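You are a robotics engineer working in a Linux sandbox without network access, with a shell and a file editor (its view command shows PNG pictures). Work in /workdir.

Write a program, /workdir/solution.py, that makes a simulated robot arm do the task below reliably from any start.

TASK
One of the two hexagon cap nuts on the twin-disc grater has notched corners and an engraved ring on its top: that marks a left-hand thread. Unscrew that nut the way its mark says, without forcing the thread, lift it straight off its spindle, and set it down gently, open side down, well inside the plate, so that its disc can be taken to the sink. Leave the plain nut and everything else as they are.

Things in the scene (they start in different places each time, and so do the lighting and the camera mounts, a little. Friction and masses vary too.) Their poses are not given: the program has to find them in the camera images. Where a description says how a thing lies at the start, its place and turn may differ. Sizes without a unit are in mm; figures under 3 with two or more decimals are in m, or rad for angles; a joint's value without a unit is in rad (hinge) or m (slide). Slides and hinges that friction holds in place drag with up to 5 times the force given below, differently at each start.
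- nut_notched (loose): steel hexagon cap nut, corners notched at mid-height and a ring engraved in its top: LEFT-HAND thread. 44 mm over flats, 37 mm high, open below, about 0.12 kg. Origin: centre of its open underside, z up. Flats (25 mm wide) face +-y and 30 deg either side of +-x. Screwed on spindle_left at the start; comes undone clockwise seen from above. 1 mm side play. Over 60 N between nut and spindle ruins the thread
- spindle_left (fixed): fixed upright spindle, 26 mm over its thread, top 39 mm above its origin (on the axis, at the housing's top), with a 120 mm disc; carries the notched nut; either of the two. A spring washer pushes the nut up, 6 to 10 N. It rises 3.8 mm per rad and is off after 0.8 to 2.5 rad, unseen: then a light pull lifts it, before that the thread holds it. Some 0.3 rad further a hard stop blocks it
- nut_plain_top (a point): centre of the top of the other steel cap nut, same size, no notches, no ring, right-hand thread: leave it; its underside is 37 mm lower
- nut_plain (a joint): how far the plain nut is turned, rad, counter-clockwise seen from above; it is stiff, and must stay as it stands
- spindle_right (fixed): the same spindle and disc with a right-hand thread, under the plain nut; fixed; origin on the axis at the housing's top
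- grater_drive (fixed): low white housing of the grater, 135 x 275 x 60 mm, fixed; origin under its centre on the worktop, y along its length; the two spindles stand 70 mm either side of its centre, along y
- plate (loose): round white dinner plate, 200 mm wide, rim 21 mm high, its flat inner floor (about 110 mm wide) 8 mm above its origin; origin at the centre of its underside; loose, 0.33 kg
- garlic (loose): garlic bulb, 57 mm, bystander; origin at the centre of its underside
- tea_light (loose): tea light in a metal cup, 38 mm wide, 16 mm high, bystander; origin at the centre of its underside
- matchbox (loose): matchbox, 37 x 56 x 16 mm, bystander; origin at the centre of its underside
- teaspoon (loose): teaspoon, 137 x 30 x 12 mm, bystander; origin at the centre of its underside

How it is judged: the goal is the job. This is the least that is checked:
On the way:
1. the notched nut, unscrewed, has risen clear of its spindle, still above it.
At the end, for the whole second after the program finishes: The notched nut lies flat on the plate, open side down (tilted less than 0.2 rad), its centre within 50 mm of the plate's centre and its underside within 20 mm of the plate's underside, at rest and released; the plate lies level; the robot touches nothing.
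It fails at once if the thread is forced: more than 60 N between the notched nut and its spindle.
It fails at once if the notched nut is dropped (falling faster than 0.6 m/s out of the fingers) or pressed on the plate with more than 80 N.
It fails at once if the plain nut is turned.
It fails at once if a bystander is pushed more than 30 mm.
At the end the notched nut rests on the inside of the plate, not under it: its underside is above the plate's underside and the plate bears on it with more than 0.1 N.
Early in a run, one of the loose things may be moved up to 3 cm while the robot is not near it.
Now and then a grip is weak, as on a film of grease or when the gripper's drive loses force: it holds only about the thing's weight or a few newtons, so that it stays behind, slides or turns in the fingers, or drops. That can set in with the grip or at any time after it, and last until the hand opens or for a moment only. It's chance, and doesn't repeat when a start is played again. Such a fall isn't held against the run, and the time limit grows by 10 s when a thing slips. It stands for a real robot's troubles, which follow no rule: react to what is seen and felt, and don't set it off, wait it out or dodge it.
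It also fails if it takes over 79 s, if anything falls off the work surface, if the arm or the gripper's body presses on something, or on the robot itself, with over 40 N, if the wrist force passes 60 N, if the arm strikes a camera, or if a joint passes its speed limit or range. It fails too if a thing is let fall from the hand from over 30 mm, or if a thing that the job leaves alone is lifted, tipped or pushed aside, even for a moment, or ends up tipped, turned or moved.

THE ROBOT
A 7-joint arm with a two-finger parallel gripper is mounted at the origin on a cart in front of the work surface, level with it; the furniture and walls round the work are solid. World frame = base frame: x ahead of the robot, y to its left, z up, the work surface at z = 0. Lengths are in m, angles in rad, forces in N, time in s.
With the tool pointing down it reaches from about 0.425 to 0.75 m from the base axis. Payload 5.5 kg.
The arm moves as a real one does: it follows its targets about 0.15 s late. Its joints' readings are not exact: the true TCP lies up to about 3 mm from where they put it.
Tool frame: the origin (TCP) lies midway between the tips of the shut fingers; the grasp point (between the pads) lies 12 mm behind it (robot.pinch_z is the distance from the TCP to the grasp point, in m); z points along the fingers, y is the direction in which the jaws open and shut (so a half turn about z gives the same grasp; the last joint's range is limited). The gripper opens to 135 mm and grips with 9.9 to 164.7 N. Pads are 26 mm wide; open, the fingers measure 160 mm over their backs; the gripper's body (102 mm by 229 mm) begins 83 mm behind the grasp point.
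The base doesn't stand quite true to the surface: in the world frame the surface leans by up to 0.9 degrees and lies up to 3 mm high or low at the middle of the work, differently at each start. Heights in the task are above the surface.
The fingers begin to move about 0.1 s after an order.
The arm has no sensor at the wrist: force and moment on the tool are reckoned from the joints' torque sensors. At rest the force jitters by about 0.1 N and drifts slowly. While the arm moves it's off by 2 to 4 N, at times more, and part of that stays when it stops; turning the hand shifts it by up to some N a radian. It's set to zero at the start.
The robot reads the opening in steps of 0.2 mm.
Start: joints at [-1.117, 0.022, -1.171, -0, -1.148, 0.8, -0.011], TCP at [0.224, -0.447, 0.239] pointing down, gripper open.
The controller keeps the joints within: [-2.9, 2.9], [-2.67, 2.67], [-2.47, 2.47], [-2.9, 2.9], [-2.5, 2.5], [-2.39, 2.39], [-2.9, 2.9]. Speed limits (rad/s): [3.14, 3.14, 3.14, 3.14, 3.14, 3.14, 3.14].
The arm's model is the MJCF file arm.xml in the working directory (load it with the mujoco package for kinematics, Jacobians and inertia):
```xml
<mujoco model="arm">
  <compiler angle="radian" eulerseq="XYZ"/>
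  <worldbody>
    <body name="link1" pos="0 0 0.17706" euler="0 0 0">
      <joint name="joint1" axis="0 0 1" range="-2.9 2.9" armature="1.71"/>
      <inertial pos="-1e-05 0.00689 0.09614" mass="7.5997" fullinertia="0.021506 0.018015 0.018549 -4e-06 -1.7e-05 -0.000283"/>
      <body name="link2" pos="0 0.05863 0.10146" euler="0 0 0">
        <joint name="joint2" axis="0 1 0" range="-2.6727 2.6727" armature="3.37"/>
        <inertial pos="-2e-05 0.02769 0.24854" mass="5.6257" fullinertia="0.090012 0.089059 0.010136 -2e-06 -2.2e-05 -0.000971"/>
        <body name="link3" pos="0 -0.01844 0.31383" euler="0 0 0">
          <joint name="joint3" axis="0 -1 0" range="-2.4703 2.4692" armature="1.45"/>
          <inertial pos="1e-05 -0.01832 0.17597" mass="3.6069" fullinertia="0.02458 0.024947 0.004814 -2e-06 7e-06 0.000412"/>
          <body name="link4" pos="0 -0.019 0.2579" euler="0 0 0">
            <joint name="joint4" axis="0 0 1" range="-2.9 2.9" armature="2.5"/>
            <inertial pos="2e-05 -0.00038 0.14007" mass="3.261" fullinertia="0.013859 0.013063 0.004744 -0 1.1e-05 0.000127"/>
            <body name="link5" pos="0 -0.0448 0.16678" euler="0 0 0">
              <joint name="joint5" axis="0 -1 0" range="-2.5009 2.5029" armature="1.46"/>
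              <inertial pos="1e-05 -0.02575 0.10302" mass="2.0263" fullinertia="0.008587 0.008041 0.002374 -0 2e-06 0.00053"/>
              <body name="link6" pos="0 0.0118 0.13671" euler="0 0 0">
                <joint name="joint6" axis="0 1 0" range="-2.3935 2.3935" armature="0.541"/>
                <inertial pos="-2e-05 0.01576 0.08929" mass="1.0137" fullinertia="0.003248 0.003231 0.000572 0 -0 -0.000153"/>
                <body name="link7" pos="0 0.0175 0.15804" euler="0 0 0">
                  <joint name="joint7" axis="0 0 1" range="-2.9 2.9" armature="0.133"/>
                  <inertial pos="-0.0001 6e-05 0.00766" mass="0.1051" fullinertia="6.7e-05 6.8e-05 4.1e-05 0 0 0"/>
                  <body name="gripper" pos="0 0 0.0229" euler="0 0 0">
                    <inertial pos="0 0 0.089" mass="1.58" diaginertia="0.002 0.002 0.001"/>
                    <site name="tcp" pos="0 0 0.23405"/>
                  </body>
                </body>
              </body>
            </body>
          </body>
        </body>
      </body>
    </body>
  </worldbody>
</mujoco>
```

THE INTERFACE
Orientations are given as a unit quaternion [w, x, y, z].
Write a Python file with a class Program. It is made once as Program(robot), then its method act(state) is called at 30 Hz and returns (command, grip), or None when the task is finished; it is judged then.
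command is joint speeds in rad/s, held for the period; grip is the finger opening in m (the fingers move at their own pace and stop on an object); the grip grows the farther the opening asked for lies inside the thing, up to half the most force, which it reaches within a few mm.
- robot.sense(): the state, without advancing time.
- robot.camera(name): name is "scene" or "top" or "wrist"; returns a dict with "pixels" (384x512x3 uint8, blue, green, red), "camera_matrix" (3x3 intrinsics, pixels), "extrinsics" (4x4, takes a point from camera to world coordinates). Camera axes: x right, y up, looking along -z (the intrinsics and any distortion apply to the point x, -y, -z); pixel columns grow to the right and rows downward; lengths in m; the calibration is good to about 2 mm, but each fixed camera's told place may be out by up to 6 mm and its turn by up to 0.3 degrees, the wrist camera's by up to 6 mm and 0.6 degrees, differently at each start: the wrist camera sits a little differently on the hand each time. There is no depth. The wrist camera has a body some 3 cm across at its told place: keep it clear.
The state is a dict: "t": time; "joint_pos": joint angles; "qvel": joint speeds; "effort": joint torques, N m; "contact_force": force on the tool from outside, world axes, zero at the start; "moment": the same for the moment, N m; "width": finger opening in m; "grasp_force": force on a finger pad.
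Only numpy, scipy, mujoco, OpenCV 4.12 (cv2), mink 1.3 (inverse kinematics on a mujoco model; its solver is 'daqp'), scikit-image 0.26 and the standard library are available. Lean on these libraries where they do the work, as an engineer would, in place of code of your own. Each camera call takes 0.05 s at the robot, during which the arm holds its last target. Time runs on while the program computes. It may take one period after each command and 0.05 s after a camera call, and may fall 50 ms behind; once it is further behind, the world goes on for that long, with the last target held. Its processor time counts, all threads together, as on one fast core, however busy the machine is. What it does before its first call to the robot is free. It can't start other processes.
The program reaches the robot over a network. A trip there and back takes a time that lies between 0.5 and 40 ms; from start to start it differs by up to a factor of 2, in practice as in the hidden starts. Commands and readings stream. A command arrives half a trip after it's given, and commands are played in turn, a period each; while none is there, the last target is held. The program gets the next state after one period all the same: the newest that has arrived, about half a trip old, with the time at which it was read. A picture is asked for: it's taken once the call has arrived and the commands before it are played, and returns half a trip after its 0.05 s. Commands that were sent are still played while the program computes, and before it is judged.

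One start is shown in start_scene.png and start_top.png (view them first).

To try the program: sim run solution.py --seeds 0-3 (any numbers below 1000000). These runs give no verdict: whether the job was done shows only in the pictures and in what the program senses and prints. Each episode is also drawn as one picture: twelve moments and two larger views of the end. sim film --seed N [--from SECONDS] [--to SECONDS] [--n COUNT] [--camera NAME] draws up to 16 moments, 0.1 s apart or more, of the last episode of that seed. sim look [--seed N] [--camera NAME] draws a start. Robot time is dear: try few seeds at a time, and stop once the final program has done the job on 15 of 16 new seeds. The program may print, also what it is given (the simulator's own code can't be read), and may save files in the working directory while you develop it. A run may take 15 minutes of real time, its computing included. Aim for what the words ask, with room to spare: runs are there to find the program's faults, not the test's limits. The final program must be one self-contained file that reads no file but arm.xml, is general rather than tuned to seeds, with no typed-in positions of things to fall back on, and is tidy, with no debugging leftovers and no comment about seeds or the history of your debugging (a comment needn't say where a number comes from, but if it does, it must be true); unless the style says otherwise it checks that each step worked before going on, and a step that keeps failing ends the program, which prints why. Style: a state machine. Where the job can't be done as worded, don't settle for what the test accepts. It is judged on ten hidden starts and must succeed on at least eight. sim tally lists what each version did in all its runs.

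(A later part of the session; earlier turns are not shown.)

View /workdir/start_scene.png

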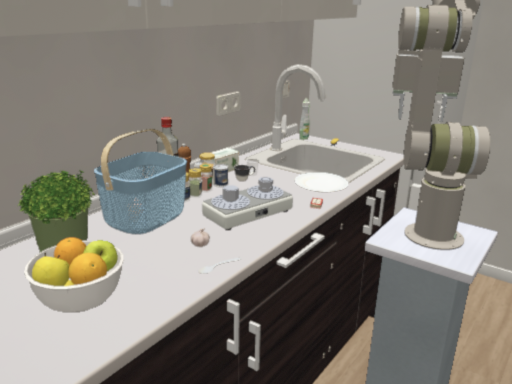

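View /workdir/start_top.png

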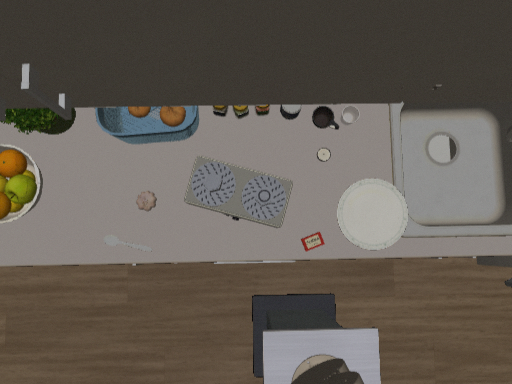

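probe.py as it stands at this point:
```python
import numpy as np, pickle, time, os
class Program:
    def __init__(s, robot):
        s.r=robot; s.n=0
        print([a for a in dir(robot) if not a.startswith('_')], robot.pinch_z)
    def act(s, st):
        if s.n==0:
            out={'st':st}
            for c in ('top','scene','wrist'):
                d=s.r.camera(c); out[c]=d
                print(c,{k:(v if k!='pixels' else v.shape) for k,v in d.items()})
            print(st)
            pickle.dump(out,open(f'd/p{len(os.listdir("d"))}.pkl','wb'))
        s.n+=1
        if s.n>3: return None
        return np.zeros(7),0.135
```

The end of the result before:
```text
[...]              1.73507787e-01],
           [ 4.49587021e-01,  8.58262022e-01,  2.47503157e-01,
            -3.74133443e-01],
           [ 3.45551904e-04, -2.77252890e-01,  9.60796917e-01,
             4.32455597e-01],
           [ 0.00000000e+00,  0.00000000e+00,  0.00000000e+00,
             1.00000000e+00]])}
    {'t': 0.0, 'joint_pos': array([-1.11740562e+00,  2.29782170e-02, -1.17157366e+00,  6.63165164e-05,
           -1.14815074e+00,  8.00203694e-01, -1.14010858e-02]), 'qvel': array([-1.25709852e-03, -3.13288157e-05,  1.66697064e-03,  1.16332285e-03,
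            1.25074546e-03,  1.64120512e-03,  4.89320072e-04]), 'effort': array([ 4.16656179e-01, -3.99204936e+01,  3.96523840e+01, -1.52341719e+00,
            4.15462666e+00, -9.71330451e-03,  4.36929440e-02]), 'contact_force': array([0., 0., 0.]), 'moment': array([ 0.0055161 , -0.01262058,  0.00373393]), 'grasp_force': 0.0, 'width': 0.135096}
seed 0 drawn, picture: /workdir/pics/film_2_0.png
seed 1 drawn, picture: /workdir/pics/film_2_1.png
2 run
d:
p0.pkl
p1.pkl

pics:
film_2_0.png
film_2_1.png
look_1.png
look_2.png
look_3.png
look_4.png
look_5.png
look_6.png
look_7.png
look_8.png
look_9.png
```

```bash
cd /workdir; cat > k.py <<'E'
import mujoco,numpy as np,pickle,cv2
np.set_printoptions(precision=4,suppress=True)
m=mujoco.MjModel.from_xml_path('arm.xml');d=mujoco.MjData(m)
def fk(q):
    d.qpos[:]=q;mujoco.mj_kinematics(m,d);T=np.eye(4);T[:3,:3]=d.site_xmat[0].reshape(3,3);T[:3,3]=d.site_xpos[0];return T
def bp(c,uv,z):
    K=c['camera_matrix'];E=c['extrinsics'];r=E[:3,:3]@np.array([(uv[0]-K[0,2])/K[0,0],-(uv[1]-K[1,2])/K[1,1],-1]);return E[:3,3]+r*(z-E[2,3])/r[2]
if __name__=='__main__':
  for i in (0,1):
    p=pickle.load(open(f'd/p{i}.pkl','rb'))
    T=fk(p['st']['joint_pos']);print(T);print(np.linalg.inv(T)@p['wrist']['extrinsics']); print(d.xpos)
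  p=pickle.load(open('d/p0.pkl','rb'))
  for uv,z in [((213,184),.1),((264,196),.1),((372,213),.02),((250,262),0),((250,104),.5),((250,104),.7),((250,104),.9)]: print(uv,bp(p['top'],uv,z))
  # cabinet lower front edge
  for uv in [(200,24),(350,20)]:
    for z in (.45,.5,.55,.6): print(uv,bp(p['scene'],uv,z))
  cv2.imwrite('m.png',cv2.resize(p['top']['pixels'][130:270,170:430],None,fx=5,fy=5,interpolation=cv2.INTER_CUBIC))
E
python k.py
```

View /workdir/m.png

View /workdir/pics/film_2_0.png

```text
[[-0.4483  0.8939 -0.0005  0.224 ]
 [ 0.8939  0.4483  0.0012 -0.4466]
 [ 0.0013  0.0001 -1.      0.238 ]
 [ 0.      0.      0.      1.    ]]
[[ 0.0015  0.9604  0.2785  0.0877]
 [ 1.     -0.0014 -0.0007 -0.0126]
 [-0.0003  0.2785 -0.9604 -0.1944]
 [ 0.      0.      0.      1.    ]]
[[ 0.      0.      0.    ]
 [ 0.      0.      0.1771]
 [ 0.0527  0.0257  0.2785]
 [ 0.0393  0.0111  0.5923]
 [ 0.1273 -0.2128  0.687 ]
 [ 0.1549 -0.3719  0.7483]
 [ 0.2085 -0.4548  0.6529]
 [ 0.2241 -0.4469  0.4949]
 [ 0.2241 -0.4469  0.472 ]]
[[-0.4483  0.8939 -0.0005  0.224 ]
 [ 0.8939  0.4483  0.0012 -0.4466]
 [ 0.0013  0.0001 -1.      0.238 ]
 [ 0.      0.      0.      1.    ]]
[[ 0.0015  0.9604  0.2785  0.0877]
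 [ 1.     -0.0014 -0.0007 -0.0126]
 [-0.0003  0.2785 -0.9604 -0.1944]
 [ 0.      0.      0.      1.    ]]
[[ 0.      0.      0.    ]
 [ 0.      0.      0.1771]
 [ 0.0527  0.0257  0.2785]
 [ 0.0393  0.0111  0.5923]
 [ 0.1273 -0.2128  0.687 ]
 [ 0.1549 -0.3719  0.7483]
 [ 0.2085 -0.4548  0.653 ]
 [ 0.2241 -0.4469  0.4949]
 [ 0.2241 -0.4469  0.472 ]]
(213, 184) [0.525  0.2975 0.1   ]
(264, 196) [0.492  0.1681 0.1   ]
(372, 213) [ 0.4447 -0.1241  0.02  ]
(250, 262) [0.3183 0.208  0.    ]
(250, 104) [0.6356 0.197  0.5   ]
(250, 104) [0.5884 0.1958 0.7   ]
(250, 104) [0.5412 0.1946 0.9   ]
(200, 24) [ 2.3885 -1.662   0.45  ]
(200, 24) [ 1.7123 -0.885   0.5   ]
(200, 24) [ 1.036 -0.108  0.55 ]
(200, 24) [0.3598 0.6689 0.6   ]
(350, 20) [ 1.8199 -3.1956  0.45  ]
(350, 20) [ 1.2872 -2.0314  0.5   ]
(350, 20) [ 0.7546 -0.8673  0.55  ]
(350, 20) [0.2219 0.2969 0.6   ]
```

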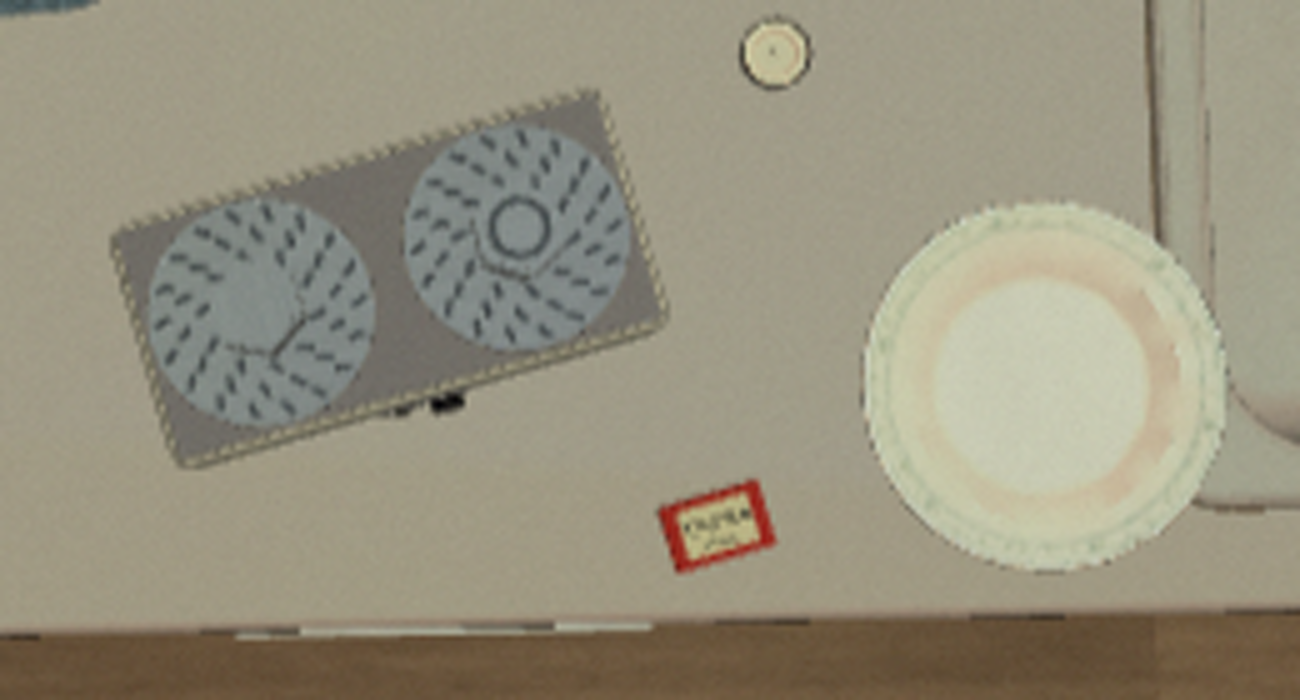

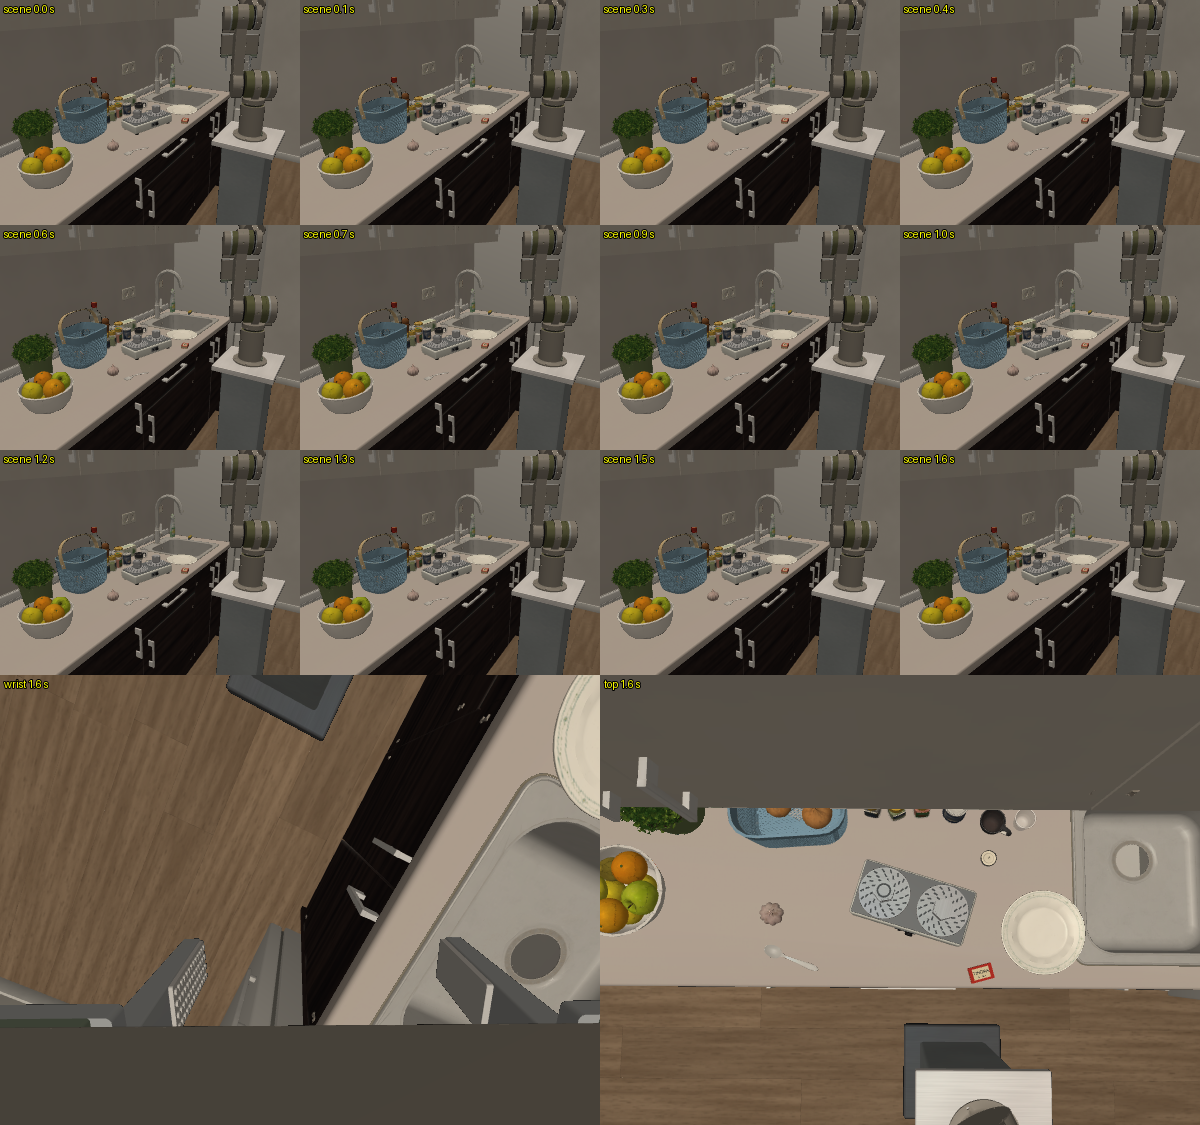

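```bash
cd /workdir; python -c "
import pickle,cv2,numpy as np
p=pickle.load(open('d/p0.pkl','rb'))
cv2.imwrite('m.png',np.vstack([cv2.resize(p[c]['pixels'][:200],None,fx=3,fy=3,interpolation=cv2.INTER_CUBIC) for c in ('scene','top')]))"
mkdir -p looks; for s in $(seq 100 129); do f=$(sim look --seed $s --camera top | awk '{print $2}'); mv $f looks/t$s.png; done
python -c "
import cv2,numpy as np
im=[cv2.imread(f'looks/t{i}.png')[85:285,110:450] for i in range(100,130)]
cv2.imwrite('m2.png',np.vstack([np.hstack(im[5*i:5*i+5]) for i in range(6)]))"
```

View /workdir/m.png

View /workdir/m2.png

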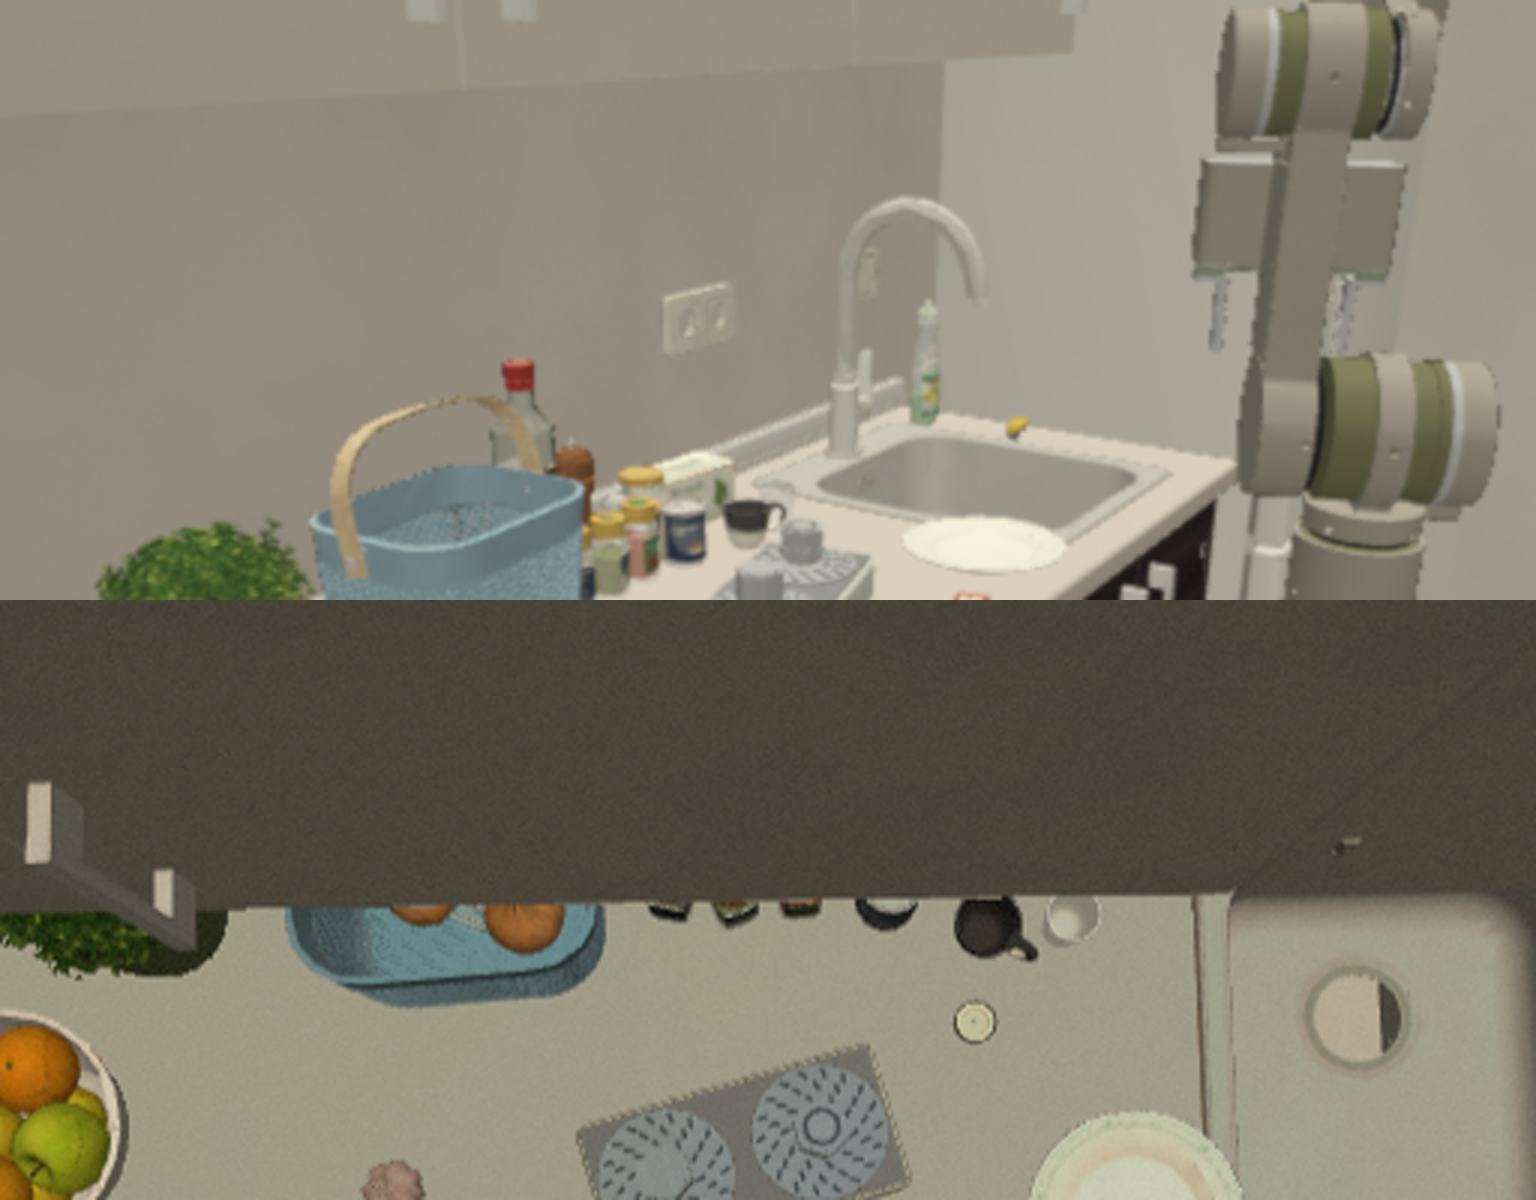

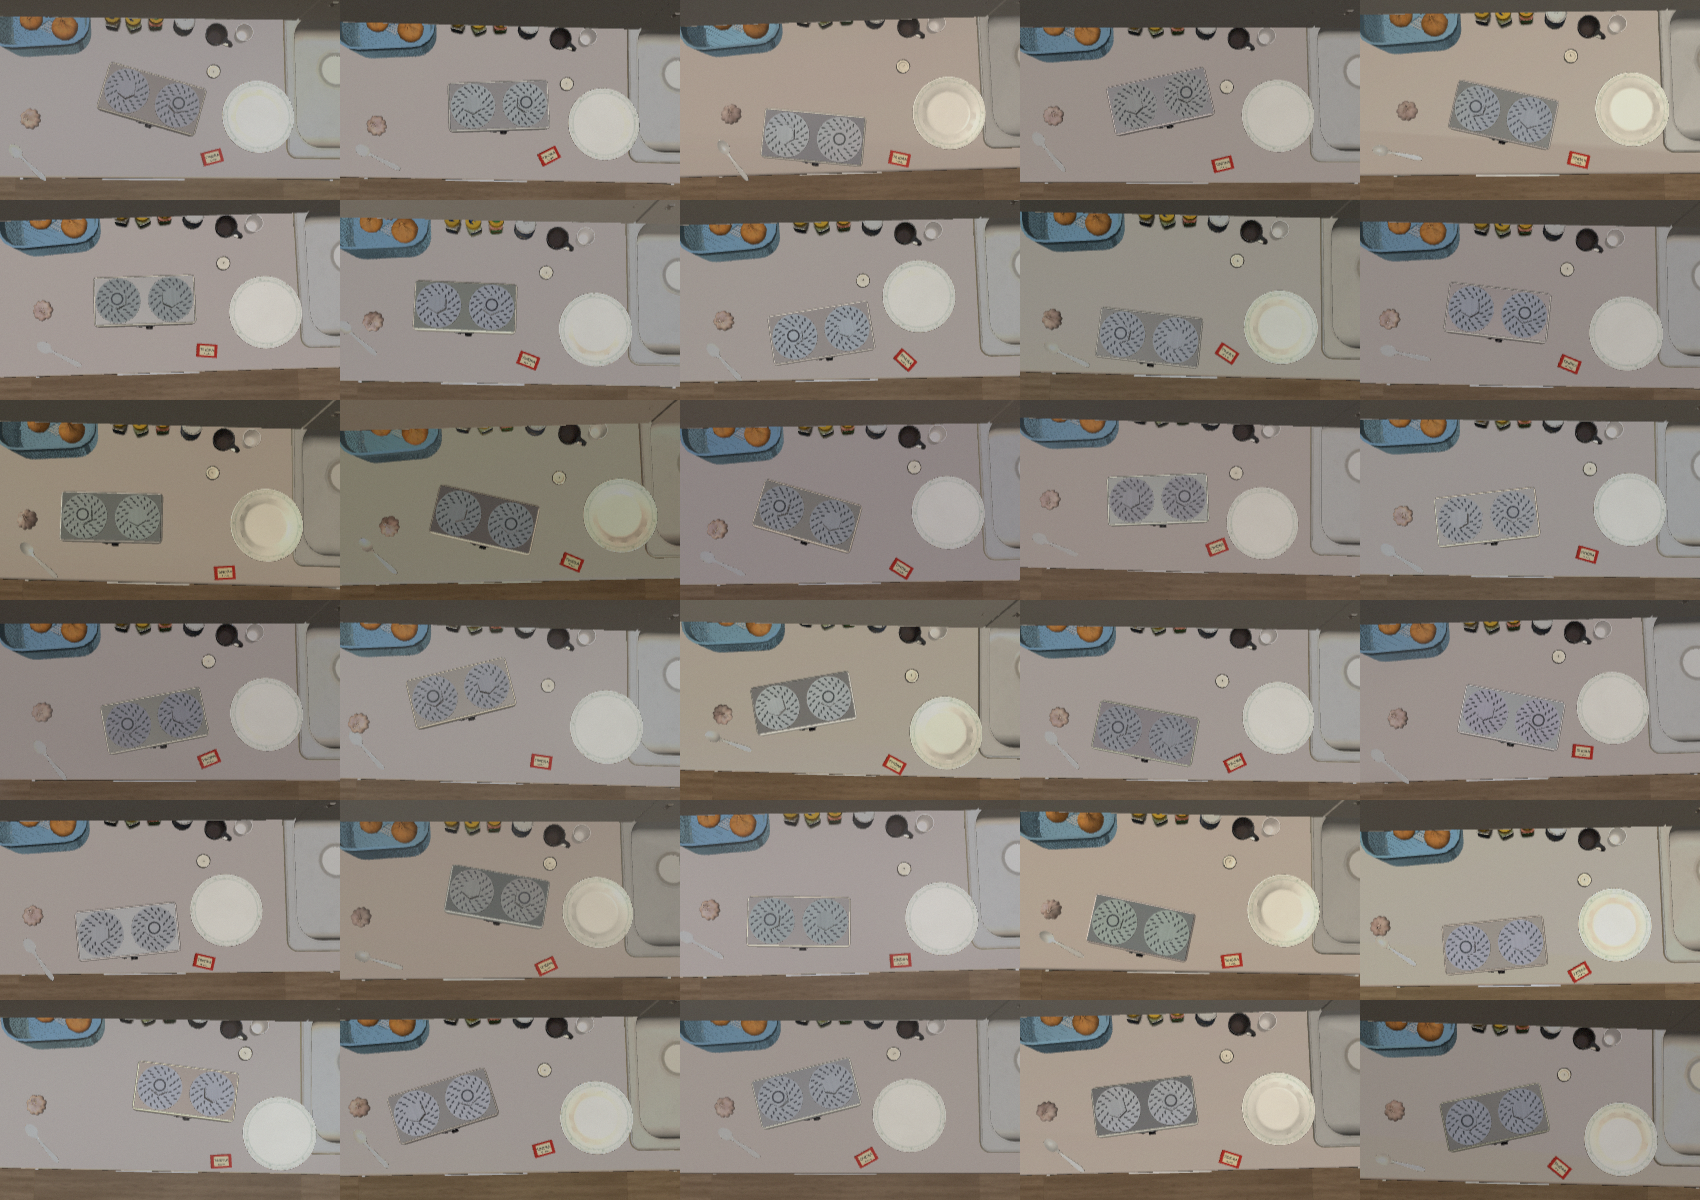

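```bash
cd /workdir; cat > k2.py <<'E'
from k import *
p=pickle.load(open('d/p0.pkl','rb'))
def ray(c,uv):
    K=c['camera_matrix'];E=c['extrinsics'];return E[:3,3],E[:3,:3]@np.array([(uv[0]-K[0,2])/K[0,0],-(uv[1]-K[1,2])/K[1,1],-1])
o,a=ray(p['top'],(230/3,309/3));_,b=ray(p['top'],(1230/3,292/3));n=np.cross(a,b)
for uv in [(0,117/3),(465/3,88/3),(853/3,66/3),(1073/3,51/3)]:
    o2,r=ray(p['scene'],uv);print(o2+r*(n@(o-o2))/(n@r))
for uv in [(530/3,20/3)]:
    o2,r=ray(p['scene'],uv)
    for x in (.6,.58,.56):print(o2+r*(x-o2[0])/r[0])
o2,r=ray(p['top'],(190/3,348/3))
for z in (.6,.65):print(o2+r*(z-o2[2])/r[2])
E
python k2.py
```

```text
[0.625  0.9177 0.5743]
[0.6249 0.5304 0.5741]
[ 0.6253 -0.065   0.5713]
[ 0.6248 -0.6591  0.5721]
[0.6    0.4773 0.6255]
[0.58   0.4984 0.6261]
[0.56   0.5195 0.6266]
[0.5981 0.491  0.6   ]
[0.5872 0.4722 0.65  ]
```

```bash
cd /workdir; cat > vis.py <<'E'
import cv2,numpy as np
class Plan:
    def __init__(s,shot,centre,half,z,res):
        s.res=res;s.z=z
        s.x0,s.y0=centre[0]-half[0],centre[1]-half[1]
        size=(int(2*half[0]/res)+1,int(2*half[1]/res)+1)
        P=shot['camera_matrix']@np.diag([1,-1,-1.])@np.linalg.inv(shot['extrinsics'])[:3]
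        H=P@np.array([[res,0,s.x0],[0,res,s.y0],[0,0,z],[0,0,1]])
        s.bgr=cv2.warpPerspective(shot['pixels'],H,size,flags=cv2.INTER_CUBIC|cv2.WARP_INVERSE_MAP,borderMode=cv2.BORDER_REPLICATE)
        s.grey=cv2.cvtColor(s.bgr,cv2.COLOR_BGR2GRAY).astype(np.float32)
    def xy(s,c,r): return np.array([s.x0+c*s.res,s.y0+r*s.res])
def annulus(r0,r1,res):
    n=int(r1/res)+1;g=np.arange(-n,n+1)*res;r=np.hypot(*np.meshgrid(g,g));k=((r>=r0)&(r<=r1)).astype(np.float32);return k/k.sum()
def ring_top(shot):
    pl=Plan(shot,(.5,.1),(.2,.42),.1,.002)
    lg=np.log(pl.grey+5)
    dark=cv2.morphologyEx(lg,cv2.MORPH_BLACKHAT,np.ones((5,5)))
    f=lambda im,a,b:cv2.filter2D(im,-1,annulus(a,b,pl.res))
    ring=f(dark,.013,.017)-f(dark,0,.010)
    slots=f(np.minimum(dark,.2),.03,.052)
    sc=np.maximum(ring,0)*slots
    r,c=np.unravel_index(sc.argmax(),sc.shape)
    s2=sc.copy();cv2.circle(s2,(int(c),int(r)),10,0,-1)
    return pl.xy(c,r),ring[r,c],slots[r,c],s2.max()/sc.max()
E
python -c "
from vis import *;import pickle
p=pickle.load(open('d/p0.pkl','rb'))['top'];print(ring_top(p))
for i in range(100,130):
    p['pixels']=cv2.imread(f'looks/t{i}.png');print(i,ring_top(p))
"
cat > probe.py <<'E'
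import numpy as np, pickle, os, mujoco, mink, cv2
from scipy.spatial.transform import Rotation as Rot
E
tail -n +2 vis.py >> probe.py; cat >> probe.py <<'E'
DT=1/30
def down(yaw): return np.array([[np.cos(yaw),np.sin(yaw),0],[np.sin(yaw),-np.cos(yaw),0],[0,0,-1]])
class Program:
    def __init__(s, robot):
        s.r=robot; s.m=mujoco.MjModel.from_xml_path('arm.xml'); s.c=mink.Configuration(s.m)
        s.task=mink.FrameTask('tcp','site',1.,.5); s.post=mink.PostureTask(s.m,np.array([0,0,0,.02,0,.02,0]))
        s.post.set_target(np.array([0,0,0,0,0,.9,0])); s.post.gain=.05
        s.g=s.run(); s.log=[]; s.shots=[]; s.grip=.135
    def act(s,st):
        s.st=st
        v=next(s.g,None)
        if v is None:
            pickle.dump((s.log,s.shots),open(f'd/e{len(os.listdir("d"))}.pkl','wb')); return None
        s.log.append(dict(st,qc=s.c.q.copy(),p=s.p.copy(),yaw=s.yaw))
        return v,s.grip
    def step(s):
        q=s.c.q.copy()
        s.task.set_target(mink.SE3.from_rotation_and_translation(mink.SO3.from_matrix(down(s.yaw)),s.p))
        s.c.integrate_inplace(mink.solve_ik(s.c,[s.task,s.post],DT,'daqp',1e-9),DT)
        s.c.integrate_inplace(mink.solve_ik(s.c,[s.task],DT,'daqp',1e-6),DT)
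        return (s.c.q-q)/DT
    def move(s,p,yaw,T):
        p0,y0=s.p.copy(),s.yaw;n=int(T/DT)
        for i in range(1,n+1):
            u=i/n;u=u**3*(10-15*u+6*u*u)
            s.p=p0+(np.array(p)-p0)*u;s.yaw=y0+(yaw-y0)*u
            yield s.step()
    def wait(s,T):
        for i in range(int(T/DT)): yield np.zeros(7)
    def snap(s,*cams):
        for c in cams: s.shots.append(dict(s.r.camera(c),name=c,q=s.st['joint_pos'],t=s.st['t']))
    def run(s):
        s.c.update(s.st['joint_pos']);T=s.c.get_transform_frame_to_world('tcp','site')
        s.p=T.translation().copy();R=T.rotation().as_matrix();s.yaw=np.arctan2(R[1,0],R[0,0])
        s.snap('top','scene');xy=ring_top(s.shots[0])[0];print(xy)
        yield from s.move([.45,-.12,.2],np.pi,2.5)
        yield from s.wait(.5); s.snap('wrist')
        s.grip=.08
        a=np.arctan2(xy[1],xy[0])+np.pi
        yield from s.move([min(xy[0],.5),xy[1],.15],a-1.5,2.5)
        yield from s.move([*xy,.135],a-1.5,1)
        for dy in (-1.5,-.5,.5,1.5):
            yield from s.move([*xy,.135],a+dy,1.2)
            yield from s.wait(.7); s.snap('wrist','scene')
        yield from s.move([*xy,.09],a+1.5,1.2)
        yield from s.wait(.7); s.snap('wrist','scene')
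        yield from s.move([*xy,.135],a+1.5,1.2)
        s.grip=0;yield from s.wait(1.5); s.snap('wrist')
E
sim run probe.py --seeds 0-1; ls d
```

```text
(array([0.544, 0.142]), np.float32(0.33763218), np.float32(0.069893636), np.float32(0.44794017))
100 (array([0.512, 0.106]), np.float32(0.33054456), np.float32(0.06689993), np.float32(0.5497482))
101 (array([0.514, 0.086]), np.float32(0.41236526), np.float32(0.0696114), np.float32(0.3957911))
102 (array([0.422, 0.156]), np.float32(0.3662699), np.float32(0.069068946), np.float32(0.34884506))
103 (array([0.54 , 0.138]), np.float32(0.40606317), np.float32(0.073575296), np.float32(0.44684663))
104 (array([0.506, 0.266]), np.float32(0.38701195), np.float32(0.069347456), np.float32(0.33513826))
105 (array([0.526, 0.262]), np.float32(0.34138042), np.float32(0.06921608), np.float32(0.62775695))
106 (array([0.51 , 0.174]), np.float32(0.4654946), np.float32(0.072234705), np.float32(0.30883393))
107 (array([0.432, 0.274]), np.float32(0.48791346), np.float32(0.07256192), np.float32(0.2864526))
108 (array([0.44 , 0.306]), np.float32(0.4261688), np.float32(0.07007591), np.float32(0.37849042))
109 (array([0.488, 0.142]), np.float32(0.49779135), np.float32(0.0727179), np.float32(0.37788463))
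110 (array([0.488, 0.352]), np.float32(0.43198895), np.float32(0.074570544), np.float32(0.31378132))
111 (array([0.46 , 0.126]), np.float32(0.43180907), np.float32(0.07081945), np.float32(0.35093164))
112 (array([0.508, 0.308]), np.float32(0.42784548), np.float32(0.07192336), np.float32(0.35492316))
113 (array([0.53 , 0.142]), np.float32(0.33892447), np.float32(0.0681868), np.float32(0.30047375))
114 (array([0.49 , 0.172]), np.float32(0.41489893), np.float32(0.07277876), np.float32(0.5366196))
115 (array([0.462, 0.238]), np.float32(0.35450706), np.float32(0.06798513), np.float32(0.57101303))
116 (array([0.534, 0.324]), np.float32(0.35337198), np.float32(0.06526182), np.float32(0.4805624))
117 (array([0.53 , 0.184]), np.float32(0.38760972), np.float32(0.0731249), np.float32(0.39076266))
118 (array([0.454, 0.312]), np.float32(0.33051062), np.float32(0.0692645), np.float32(0.45442826))
119 (array([0.468, 0.108]), np.float32(0.46273395), np.float32(0.073458165), np.float32(0.2769079))
120 (array([0.45, 0.17]), np.float32(0.45464465), np.float32(0.074436635), np.float32(0.35822606))
121 (array([0.526, 0.092]), np.float32(0.2637034), np.float32(0.06654328), np.float32(0.40968698))
122 (array([0.474, 0.332]), np.float32(0.33591738), np.float32(0.065967105), np.float32(0.37948605))
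123 (array([0.472, 0.326]), np.float32(0.41053975), np.float32(0.07209697), np.float32(0.41407612))
124 (array([0.404, 0.294]), np.float32(0.39640957), np.float32(0.069339305), np.float32(0.73984987))
125 (array([0.56 , 0.154]), np.float32(0.34395587), np.float32(0.06853424), np.float32(0.4637594))
126 (array([0.534, 0.236]), np.float32(0.42672008), np.float32(0.07039537), np.float32(0.45871666))
127 (array([0.532, 0.31 ]), np.float32(0.3882809), np.float32(0.06808746), np.float32(0.33265588))
128 (array([0.52 , 0.176]), np.float32(0.40900934), np.float32(0.069963194), np.float32(0.39177978))
129 (array([0.47 , 0.288]), np.float32(0.4236845), np.float32(0.07171678), np.float32(0.4337877))
seed 0: stopped at 6.52 s: the arm or the gripper's body pressed on something with over 40 N (arm wrist1 on wall_cab_f_c0) (6.52 s)
  peaks (forces smoothed over 0.04 s; joint_speed as a share of its limit): {'wrist_N': 1.75, 'joint_speed': 0.43}
  printed:
    [0.566 0.234]
seed 1: ran (20.92 s, 0.05 s of it while the program computed)
  peaks (forces smoothed over 0.04 s; joint_speed as a share of its limit): {'wrist_N': 1.03, 'joint_speed': 0.48}
  printed:
    [0.544 0.142]
seed 0 drawn, picture: /workdir/pics/film_4_0.png
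seed 1 drawn, picture: /workdir/pics/film_4_1.png
2 run
e2.pkl
p0.pkl
p1.pkl
```

```bash
cd /workdir; sim film --seed 0 --from 6.3 --to 6.52 --n 2 --camera top; sim film --seed 0 --from 6.3 --to 6.52 --n 2 --camera scene; python -c "
import pickle,cv2,numpy as np
L,S=pickle.load(open('d/e2.pkl','rb'))
w=[s['pixels'] for s in S if s['name']=='wrist'];print(len(w))
sc=[s['pixels'] for s in S if s['name']=='scene']
w+=[sc[1],sc[-1]]
cv2.imwrite('m.png',np.vstack([np.hstack(w[3*i:3*i+3]) for i in range(3)]))"
```

View /workdir/m.png

View /workdir/pics/film_4_0.png

```text
picture: /workdir/pics/part_0_0.png
picture: /workdir/pics/part_1_0.png
7
```

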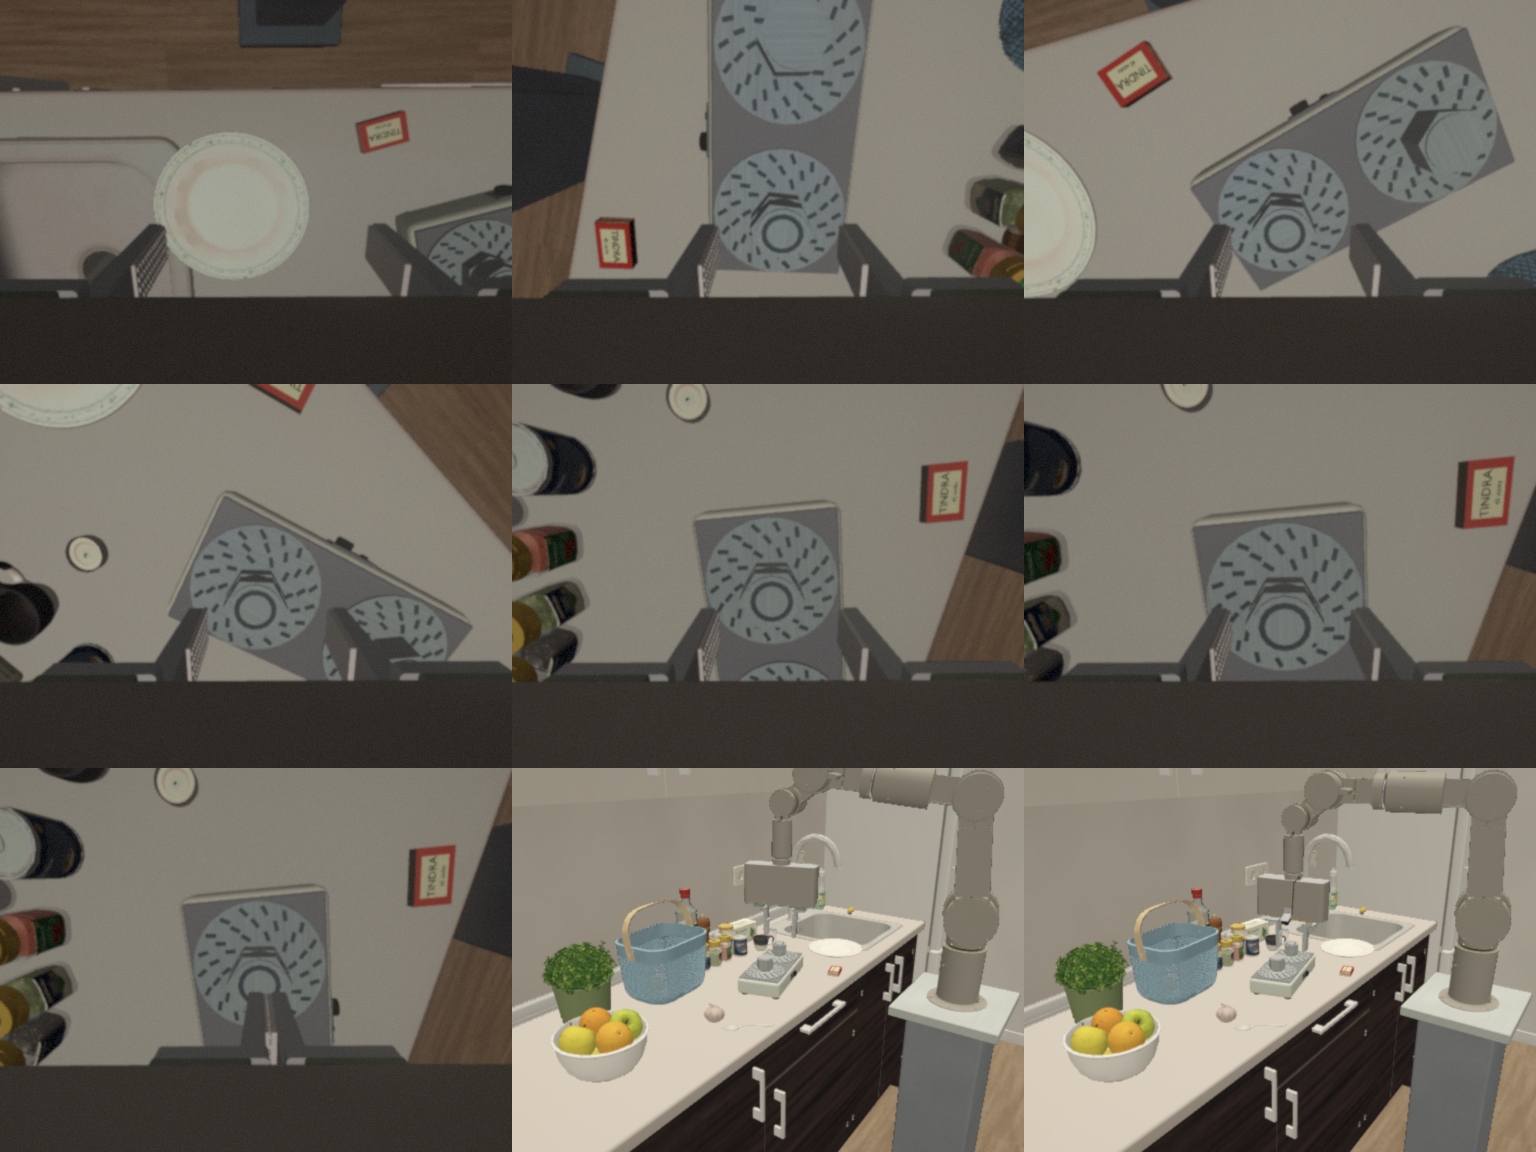

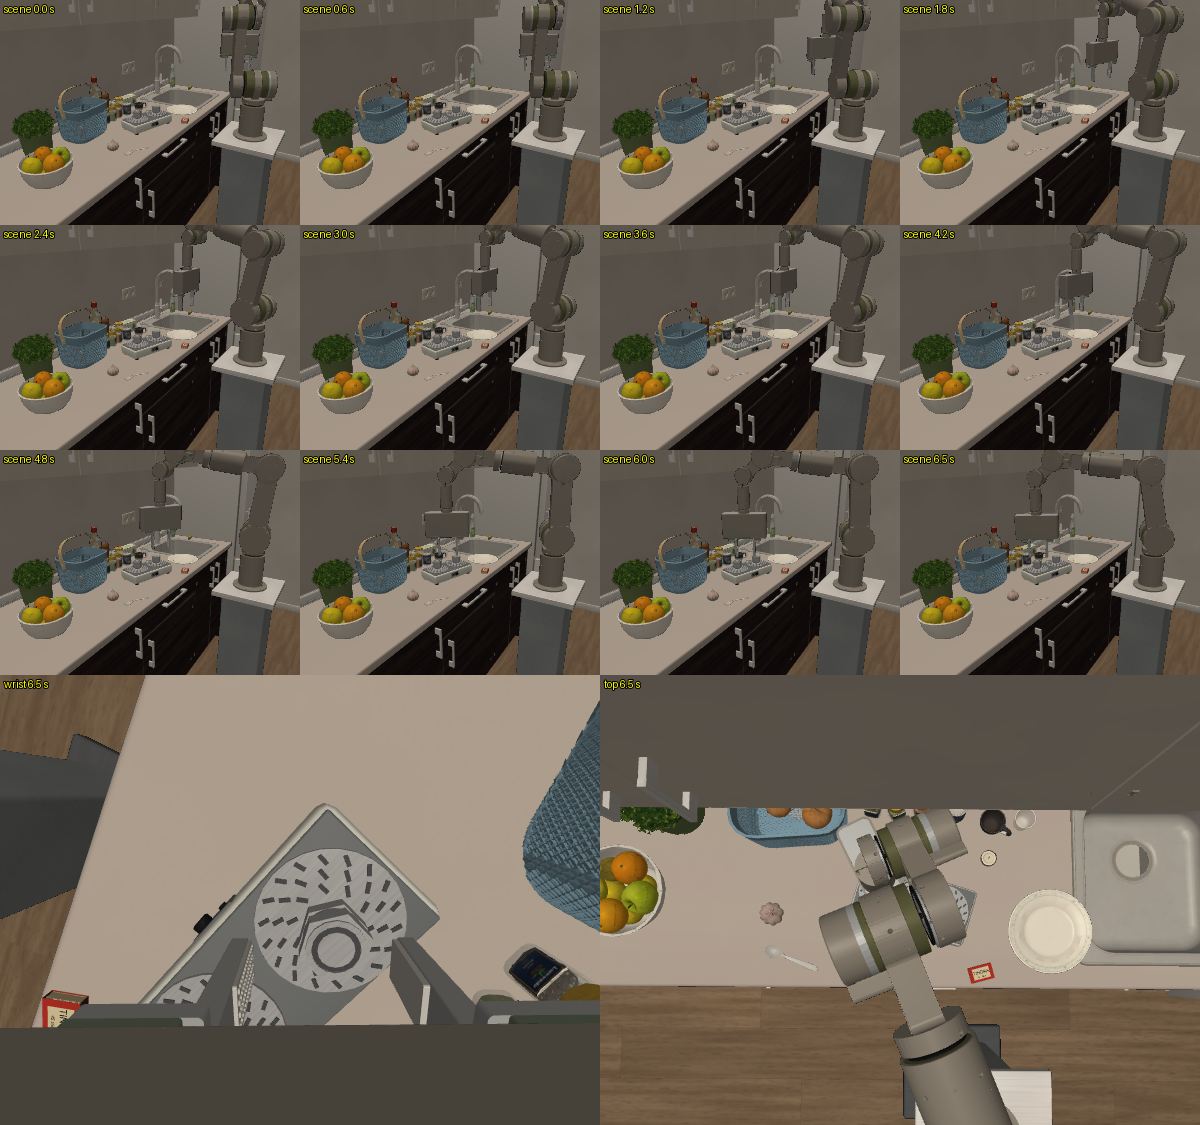

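```bash
cd /workdir; cat > k3.py <<'E'
from k import *;from vis import *
L,S=pickle.load(open('d/e2.pkl','rb'))
W=[s for s in S if s['name']=='wrist'][1:6]
ims=[cv2.resize(Plan(s,(.544,.142),(.05,.05),.103,.0004).bgr,(400,400)) for s in W]
raw=cv2.resize(W[-1]['pixels'][170:300,195:325],(400,400),interpolation=cv2.INTER_CUBIC)
ims.append(raw)
im=np.vstack([np.hstack(ims[:3]),np.hstack(ims[3:])])
cv2.imwrite('m.png',cv2.convertScaleAbs(im,alpha=1.7))
for l in L[::20]:
    print(round(l['t'],2),(fk(l['joint_pos'])[:3,3]-l['p'])*1e3,l['contact_force'],l['moment'],l['width'],(l['joint_pos']-l['qc'])*1e3)
for s in W: print((np.linalg.inv(fk(s['q']))@s['extrinsics'])[:3,3])
E
python k3.py
```

View /workdir/m.png

View /workdir/pics/part_0_0.png

```text
0.0 [-0.0053 -0.0076  0.0009] [0. 0. 0.] [ 0.0055 -0.0126  0.0037] 0.135096 [-0.0839  4.4773  6.1237  0.0663 -7.955  -4.9948 -0.0337]
0.84 [-16.2061 -24.1583   3.2283] [0.27   0.7616 0.2623] [ 0.0037  0.0373 -0.0837] 0.13494 [-54.3251  44.7909  53.3728   0.0548 -19.2642 -12.173   26.3211]
1.51 [-30.3706 -45.6894   5.9937] [1.9066 2.3758 0.5709] [ 0.0854  0.0015 -0.259 ] 0.13494 [-123.8371   20.8407   32.8533    0.0689  -14.4405   -4.1317   29.4404]
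2.17 [-17.2696 -22.4654   4.0676] [ 1.6224  5.7633 -2.3529] [ 0.0742 -0.219  -0.4312] 0.13494 [-59.341  -30.8061 -16.9902   0.085  -11.0262  -1.5281  18.528 ]
2.84 [ 0.0564 -0.2242  0.4974] [ 1.1813  7.9913 -1.5481] [ 0.1394 -0.1476 -0.6685] 0.13494 [-0.5146 -1.1228 -0.0547  0.0763  0.0358 -0.0648  0.1623]
3.57 [ 0.018  -5.5051  1.9146] [ 1.6477  8.1112 -1.6714] [ 0.1267 -0.1417 -0.7088] 0.09827999999999999 [-11.4695   2.2368   6.2345   0.0684  -2.4901  -0.9383 -39.2376]
4.23 [ -3.3251 -31.9557   6.5467] [ 2.6953  4.032  -1.7224] [-0.0045 -0.1787 -0.4377] 0.080028 [ -68.7413    4.1553   19.5017    0.0672  -15.4427   -0.3664 -219.8895]
4.9 [ -5.8257 -31.4301   6.7242] [1.3806 1.9913 0.8477] [ 0.1768  0.0247 -0.1923] 0.080028 [ -61.4226  -31.5442  -13.4213    0.089   -16.6411    0.4939 -212.5431]
5.57 [-1.792  -4.9904  0.9111] [0.3421 0.9763 0.8578] [ 0.1223  0.0043 -0.0227] 0.080028 [ -8.5035  -8.4257  -6.182    0.09    -1.78     1.2663 -34.1078]
6.23 [-14.6541   2.2246   5.4064] [-2.8458  1.4243  0.6344] [0.1011 0.083  0.2147] 0.080028 [ 10.9227 -41.3569 -29.7017   0.0858 -10.1972   1.6425  10.0901]
6.9 [-0.5312 -0.0328  0.6541] [0.6438 2.0074 0.243 ] [ 0.0774 -0.034  -0.0556] 0.080028 [ 0.1    -1.1347  0.0044  0.0807  0.1419  1.8271  0.3025]
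7.57 [0.4895 0.1687 0.6276] [-0.1111  2.0658  0.175 ] [ 0.0748  0.0052 -0.0027] 0.080028 [ 0.0071 -0.531   0.5541  0.0804  0.3403 -0.0416  0.0104]
8.23 [0.4855 0.1701 0.6229] [0.1371 2.0695 0.1967] [ 0.0833 -0.0127 -0.0157] 0.080028 [ 0.0093 -0.5391  0.5302  0.0824  0.3726 -0.0174 -0.0006]
9.03 [0.4867 0.1712 0.6291] [ 0.1193  1.4521 -0.3333] [ 0.0287 -0.0095 -0.0203] 0.080028 [ 0.0096 -0.5483  0.5285  0.0835  0.3903  0.0016 88.0048]
9.69 [0.4882 0.1684 0.6291] [3.703  4.9153 1.4218] [ 0.2018  0.0058 -0.4904] 0.080028 [  0.0061  -0.554    0.5189   0.0814   0.4079   0.0125 191.2946]
10.36 [0.4879 0.1698 0.6286] [ 1.414   4.2962 -0.2187] [ 0.0879 -0.0404 -0.3682] 0.080028 [ 0.0067 -0.5489  0.5229  0.0837  0.411   0.0186  0.1906]
11.15 [0.4866 0.1703 0.6247] [ 2.4103  4.4407 -1.037 ] [ 0.0733 -0.1237 -0.433 ] 0.080028 [  0.01    -0.5485   0.5144   0.0815   0.4179   0.0201 154.3101]
11.82 [0.4875 0.172  0.6241] [ 0.1514  8.0854 -1.3819] [ 0.2069 -0.1041 -0.6131] 0.080028 [  0.0122  -0.5462   0.515    0.0819   0.4223   0.0221 124.5252]
12.48 [0.487  0.1686 0.6268] [ 0.694   7.6522 -0.0967] [ 0.1751 -0.03   -0.5481] 0.080028 [ 0.0121 -0.5516  0.5146  0.0757  0.4198  0.0237  0.0241]
13.28 [0.489  0.1701 0.6278] [0.386  9.7338 0.645 ] [ 0.2     0.0394 -0.6737] 0.080028 [  0.0121  -0.5549   0.5122   0.0777   0.4238   0.0216 216.617 ]
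13.94 [0.487  0.1697 0.6235] [-4.5284 11.5994 -2.5661] [ 0.4593  0.0651 -0.533 ] 0.080028 [ 0.0135 -0.5493  0.5105  0.0763  0.4218  0.0203 61.3841]
14.61 [0.62   0.202  0.3897] [-4.7251 11.9915 -1.036 ] [ 0.3556  0.1039 -0.4835] 0.080028 [ 0.0092  0.4442  1.124   0.0791  0.4224  0.0218 -0.0107]
15.4 [ 1.415   0.4033 12.0921] [-4.1289 11.4267 -0.8718] [ 0.3467  0.084  -0.4532] 0.080028 [  0.0151   6.2672  35.1228   0.0773 -28.2419  -0.0201  -0.0151]
16.07 [0.4602 0.1618 1.3419] [-7.3851 10.1834 -0.6062] [ 0.2625  0.1758 -0.7004] 0.080028 [ 0.0132 -0.2046  2.6696  0.0756 -1.7921 -0.0189 -0.0182]
16.73 [0.5038 0.1715 0.6304] [-7.3454  9.8288 -0.0992] [ 0.2181  0.1767 -0.7053] 0.080028 [ 0.0082 -0.5298  0.572   0.0789  0.2723 -0.02   -0.0178]
17.52 [  0.3394  -0.5945 -12.4496] [-5.3268  9.5039 -0.6896] [ 0.2591  0.1179 -0.5408] 0.080028 [  0.01    -3.5975 -33.5798  -1.3202  31.2252  -0.0514  -0.0184]
18.19 [ 0.7506 -0.4983  1.0197] [-5.1075 11.5163  0.5033] [ 0.2175  0.1183 -0.5269] 0.078468 [ 0.0107 -1.8133 -0.2175 -1.3211  0.8739 -0.0296 -0.014 ]
18.86 [ 0.6116 -0.5306  0.6175] [-5.2933 11.1073  0.5546] [ 0.206   0.1247 -0.528 ] 0.000468 [ 0.0093 -0.4795  0.5654 -1.3149  0.2562 -0.0302 -0.0154]
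19.52 [0.413  0.2846 0.5921] [-4.6644 10.7373  0.3997] [ 0.2002  0.1003 -0.5044] 0.000468 [ 0.0059 -0.4767  0.5686  0.3393  0.26   -0.0291 -0.015 ]
[ 0.0877 -0.0126 -0.1944]
[ 0.0877 -0.0126 -0.1944]
[ 0.0877 -0.0126 -0.1944]
[ 0.0877 -0.0126 -0.1944]
[ 0.0877 -0.0126 -0.1944]
```

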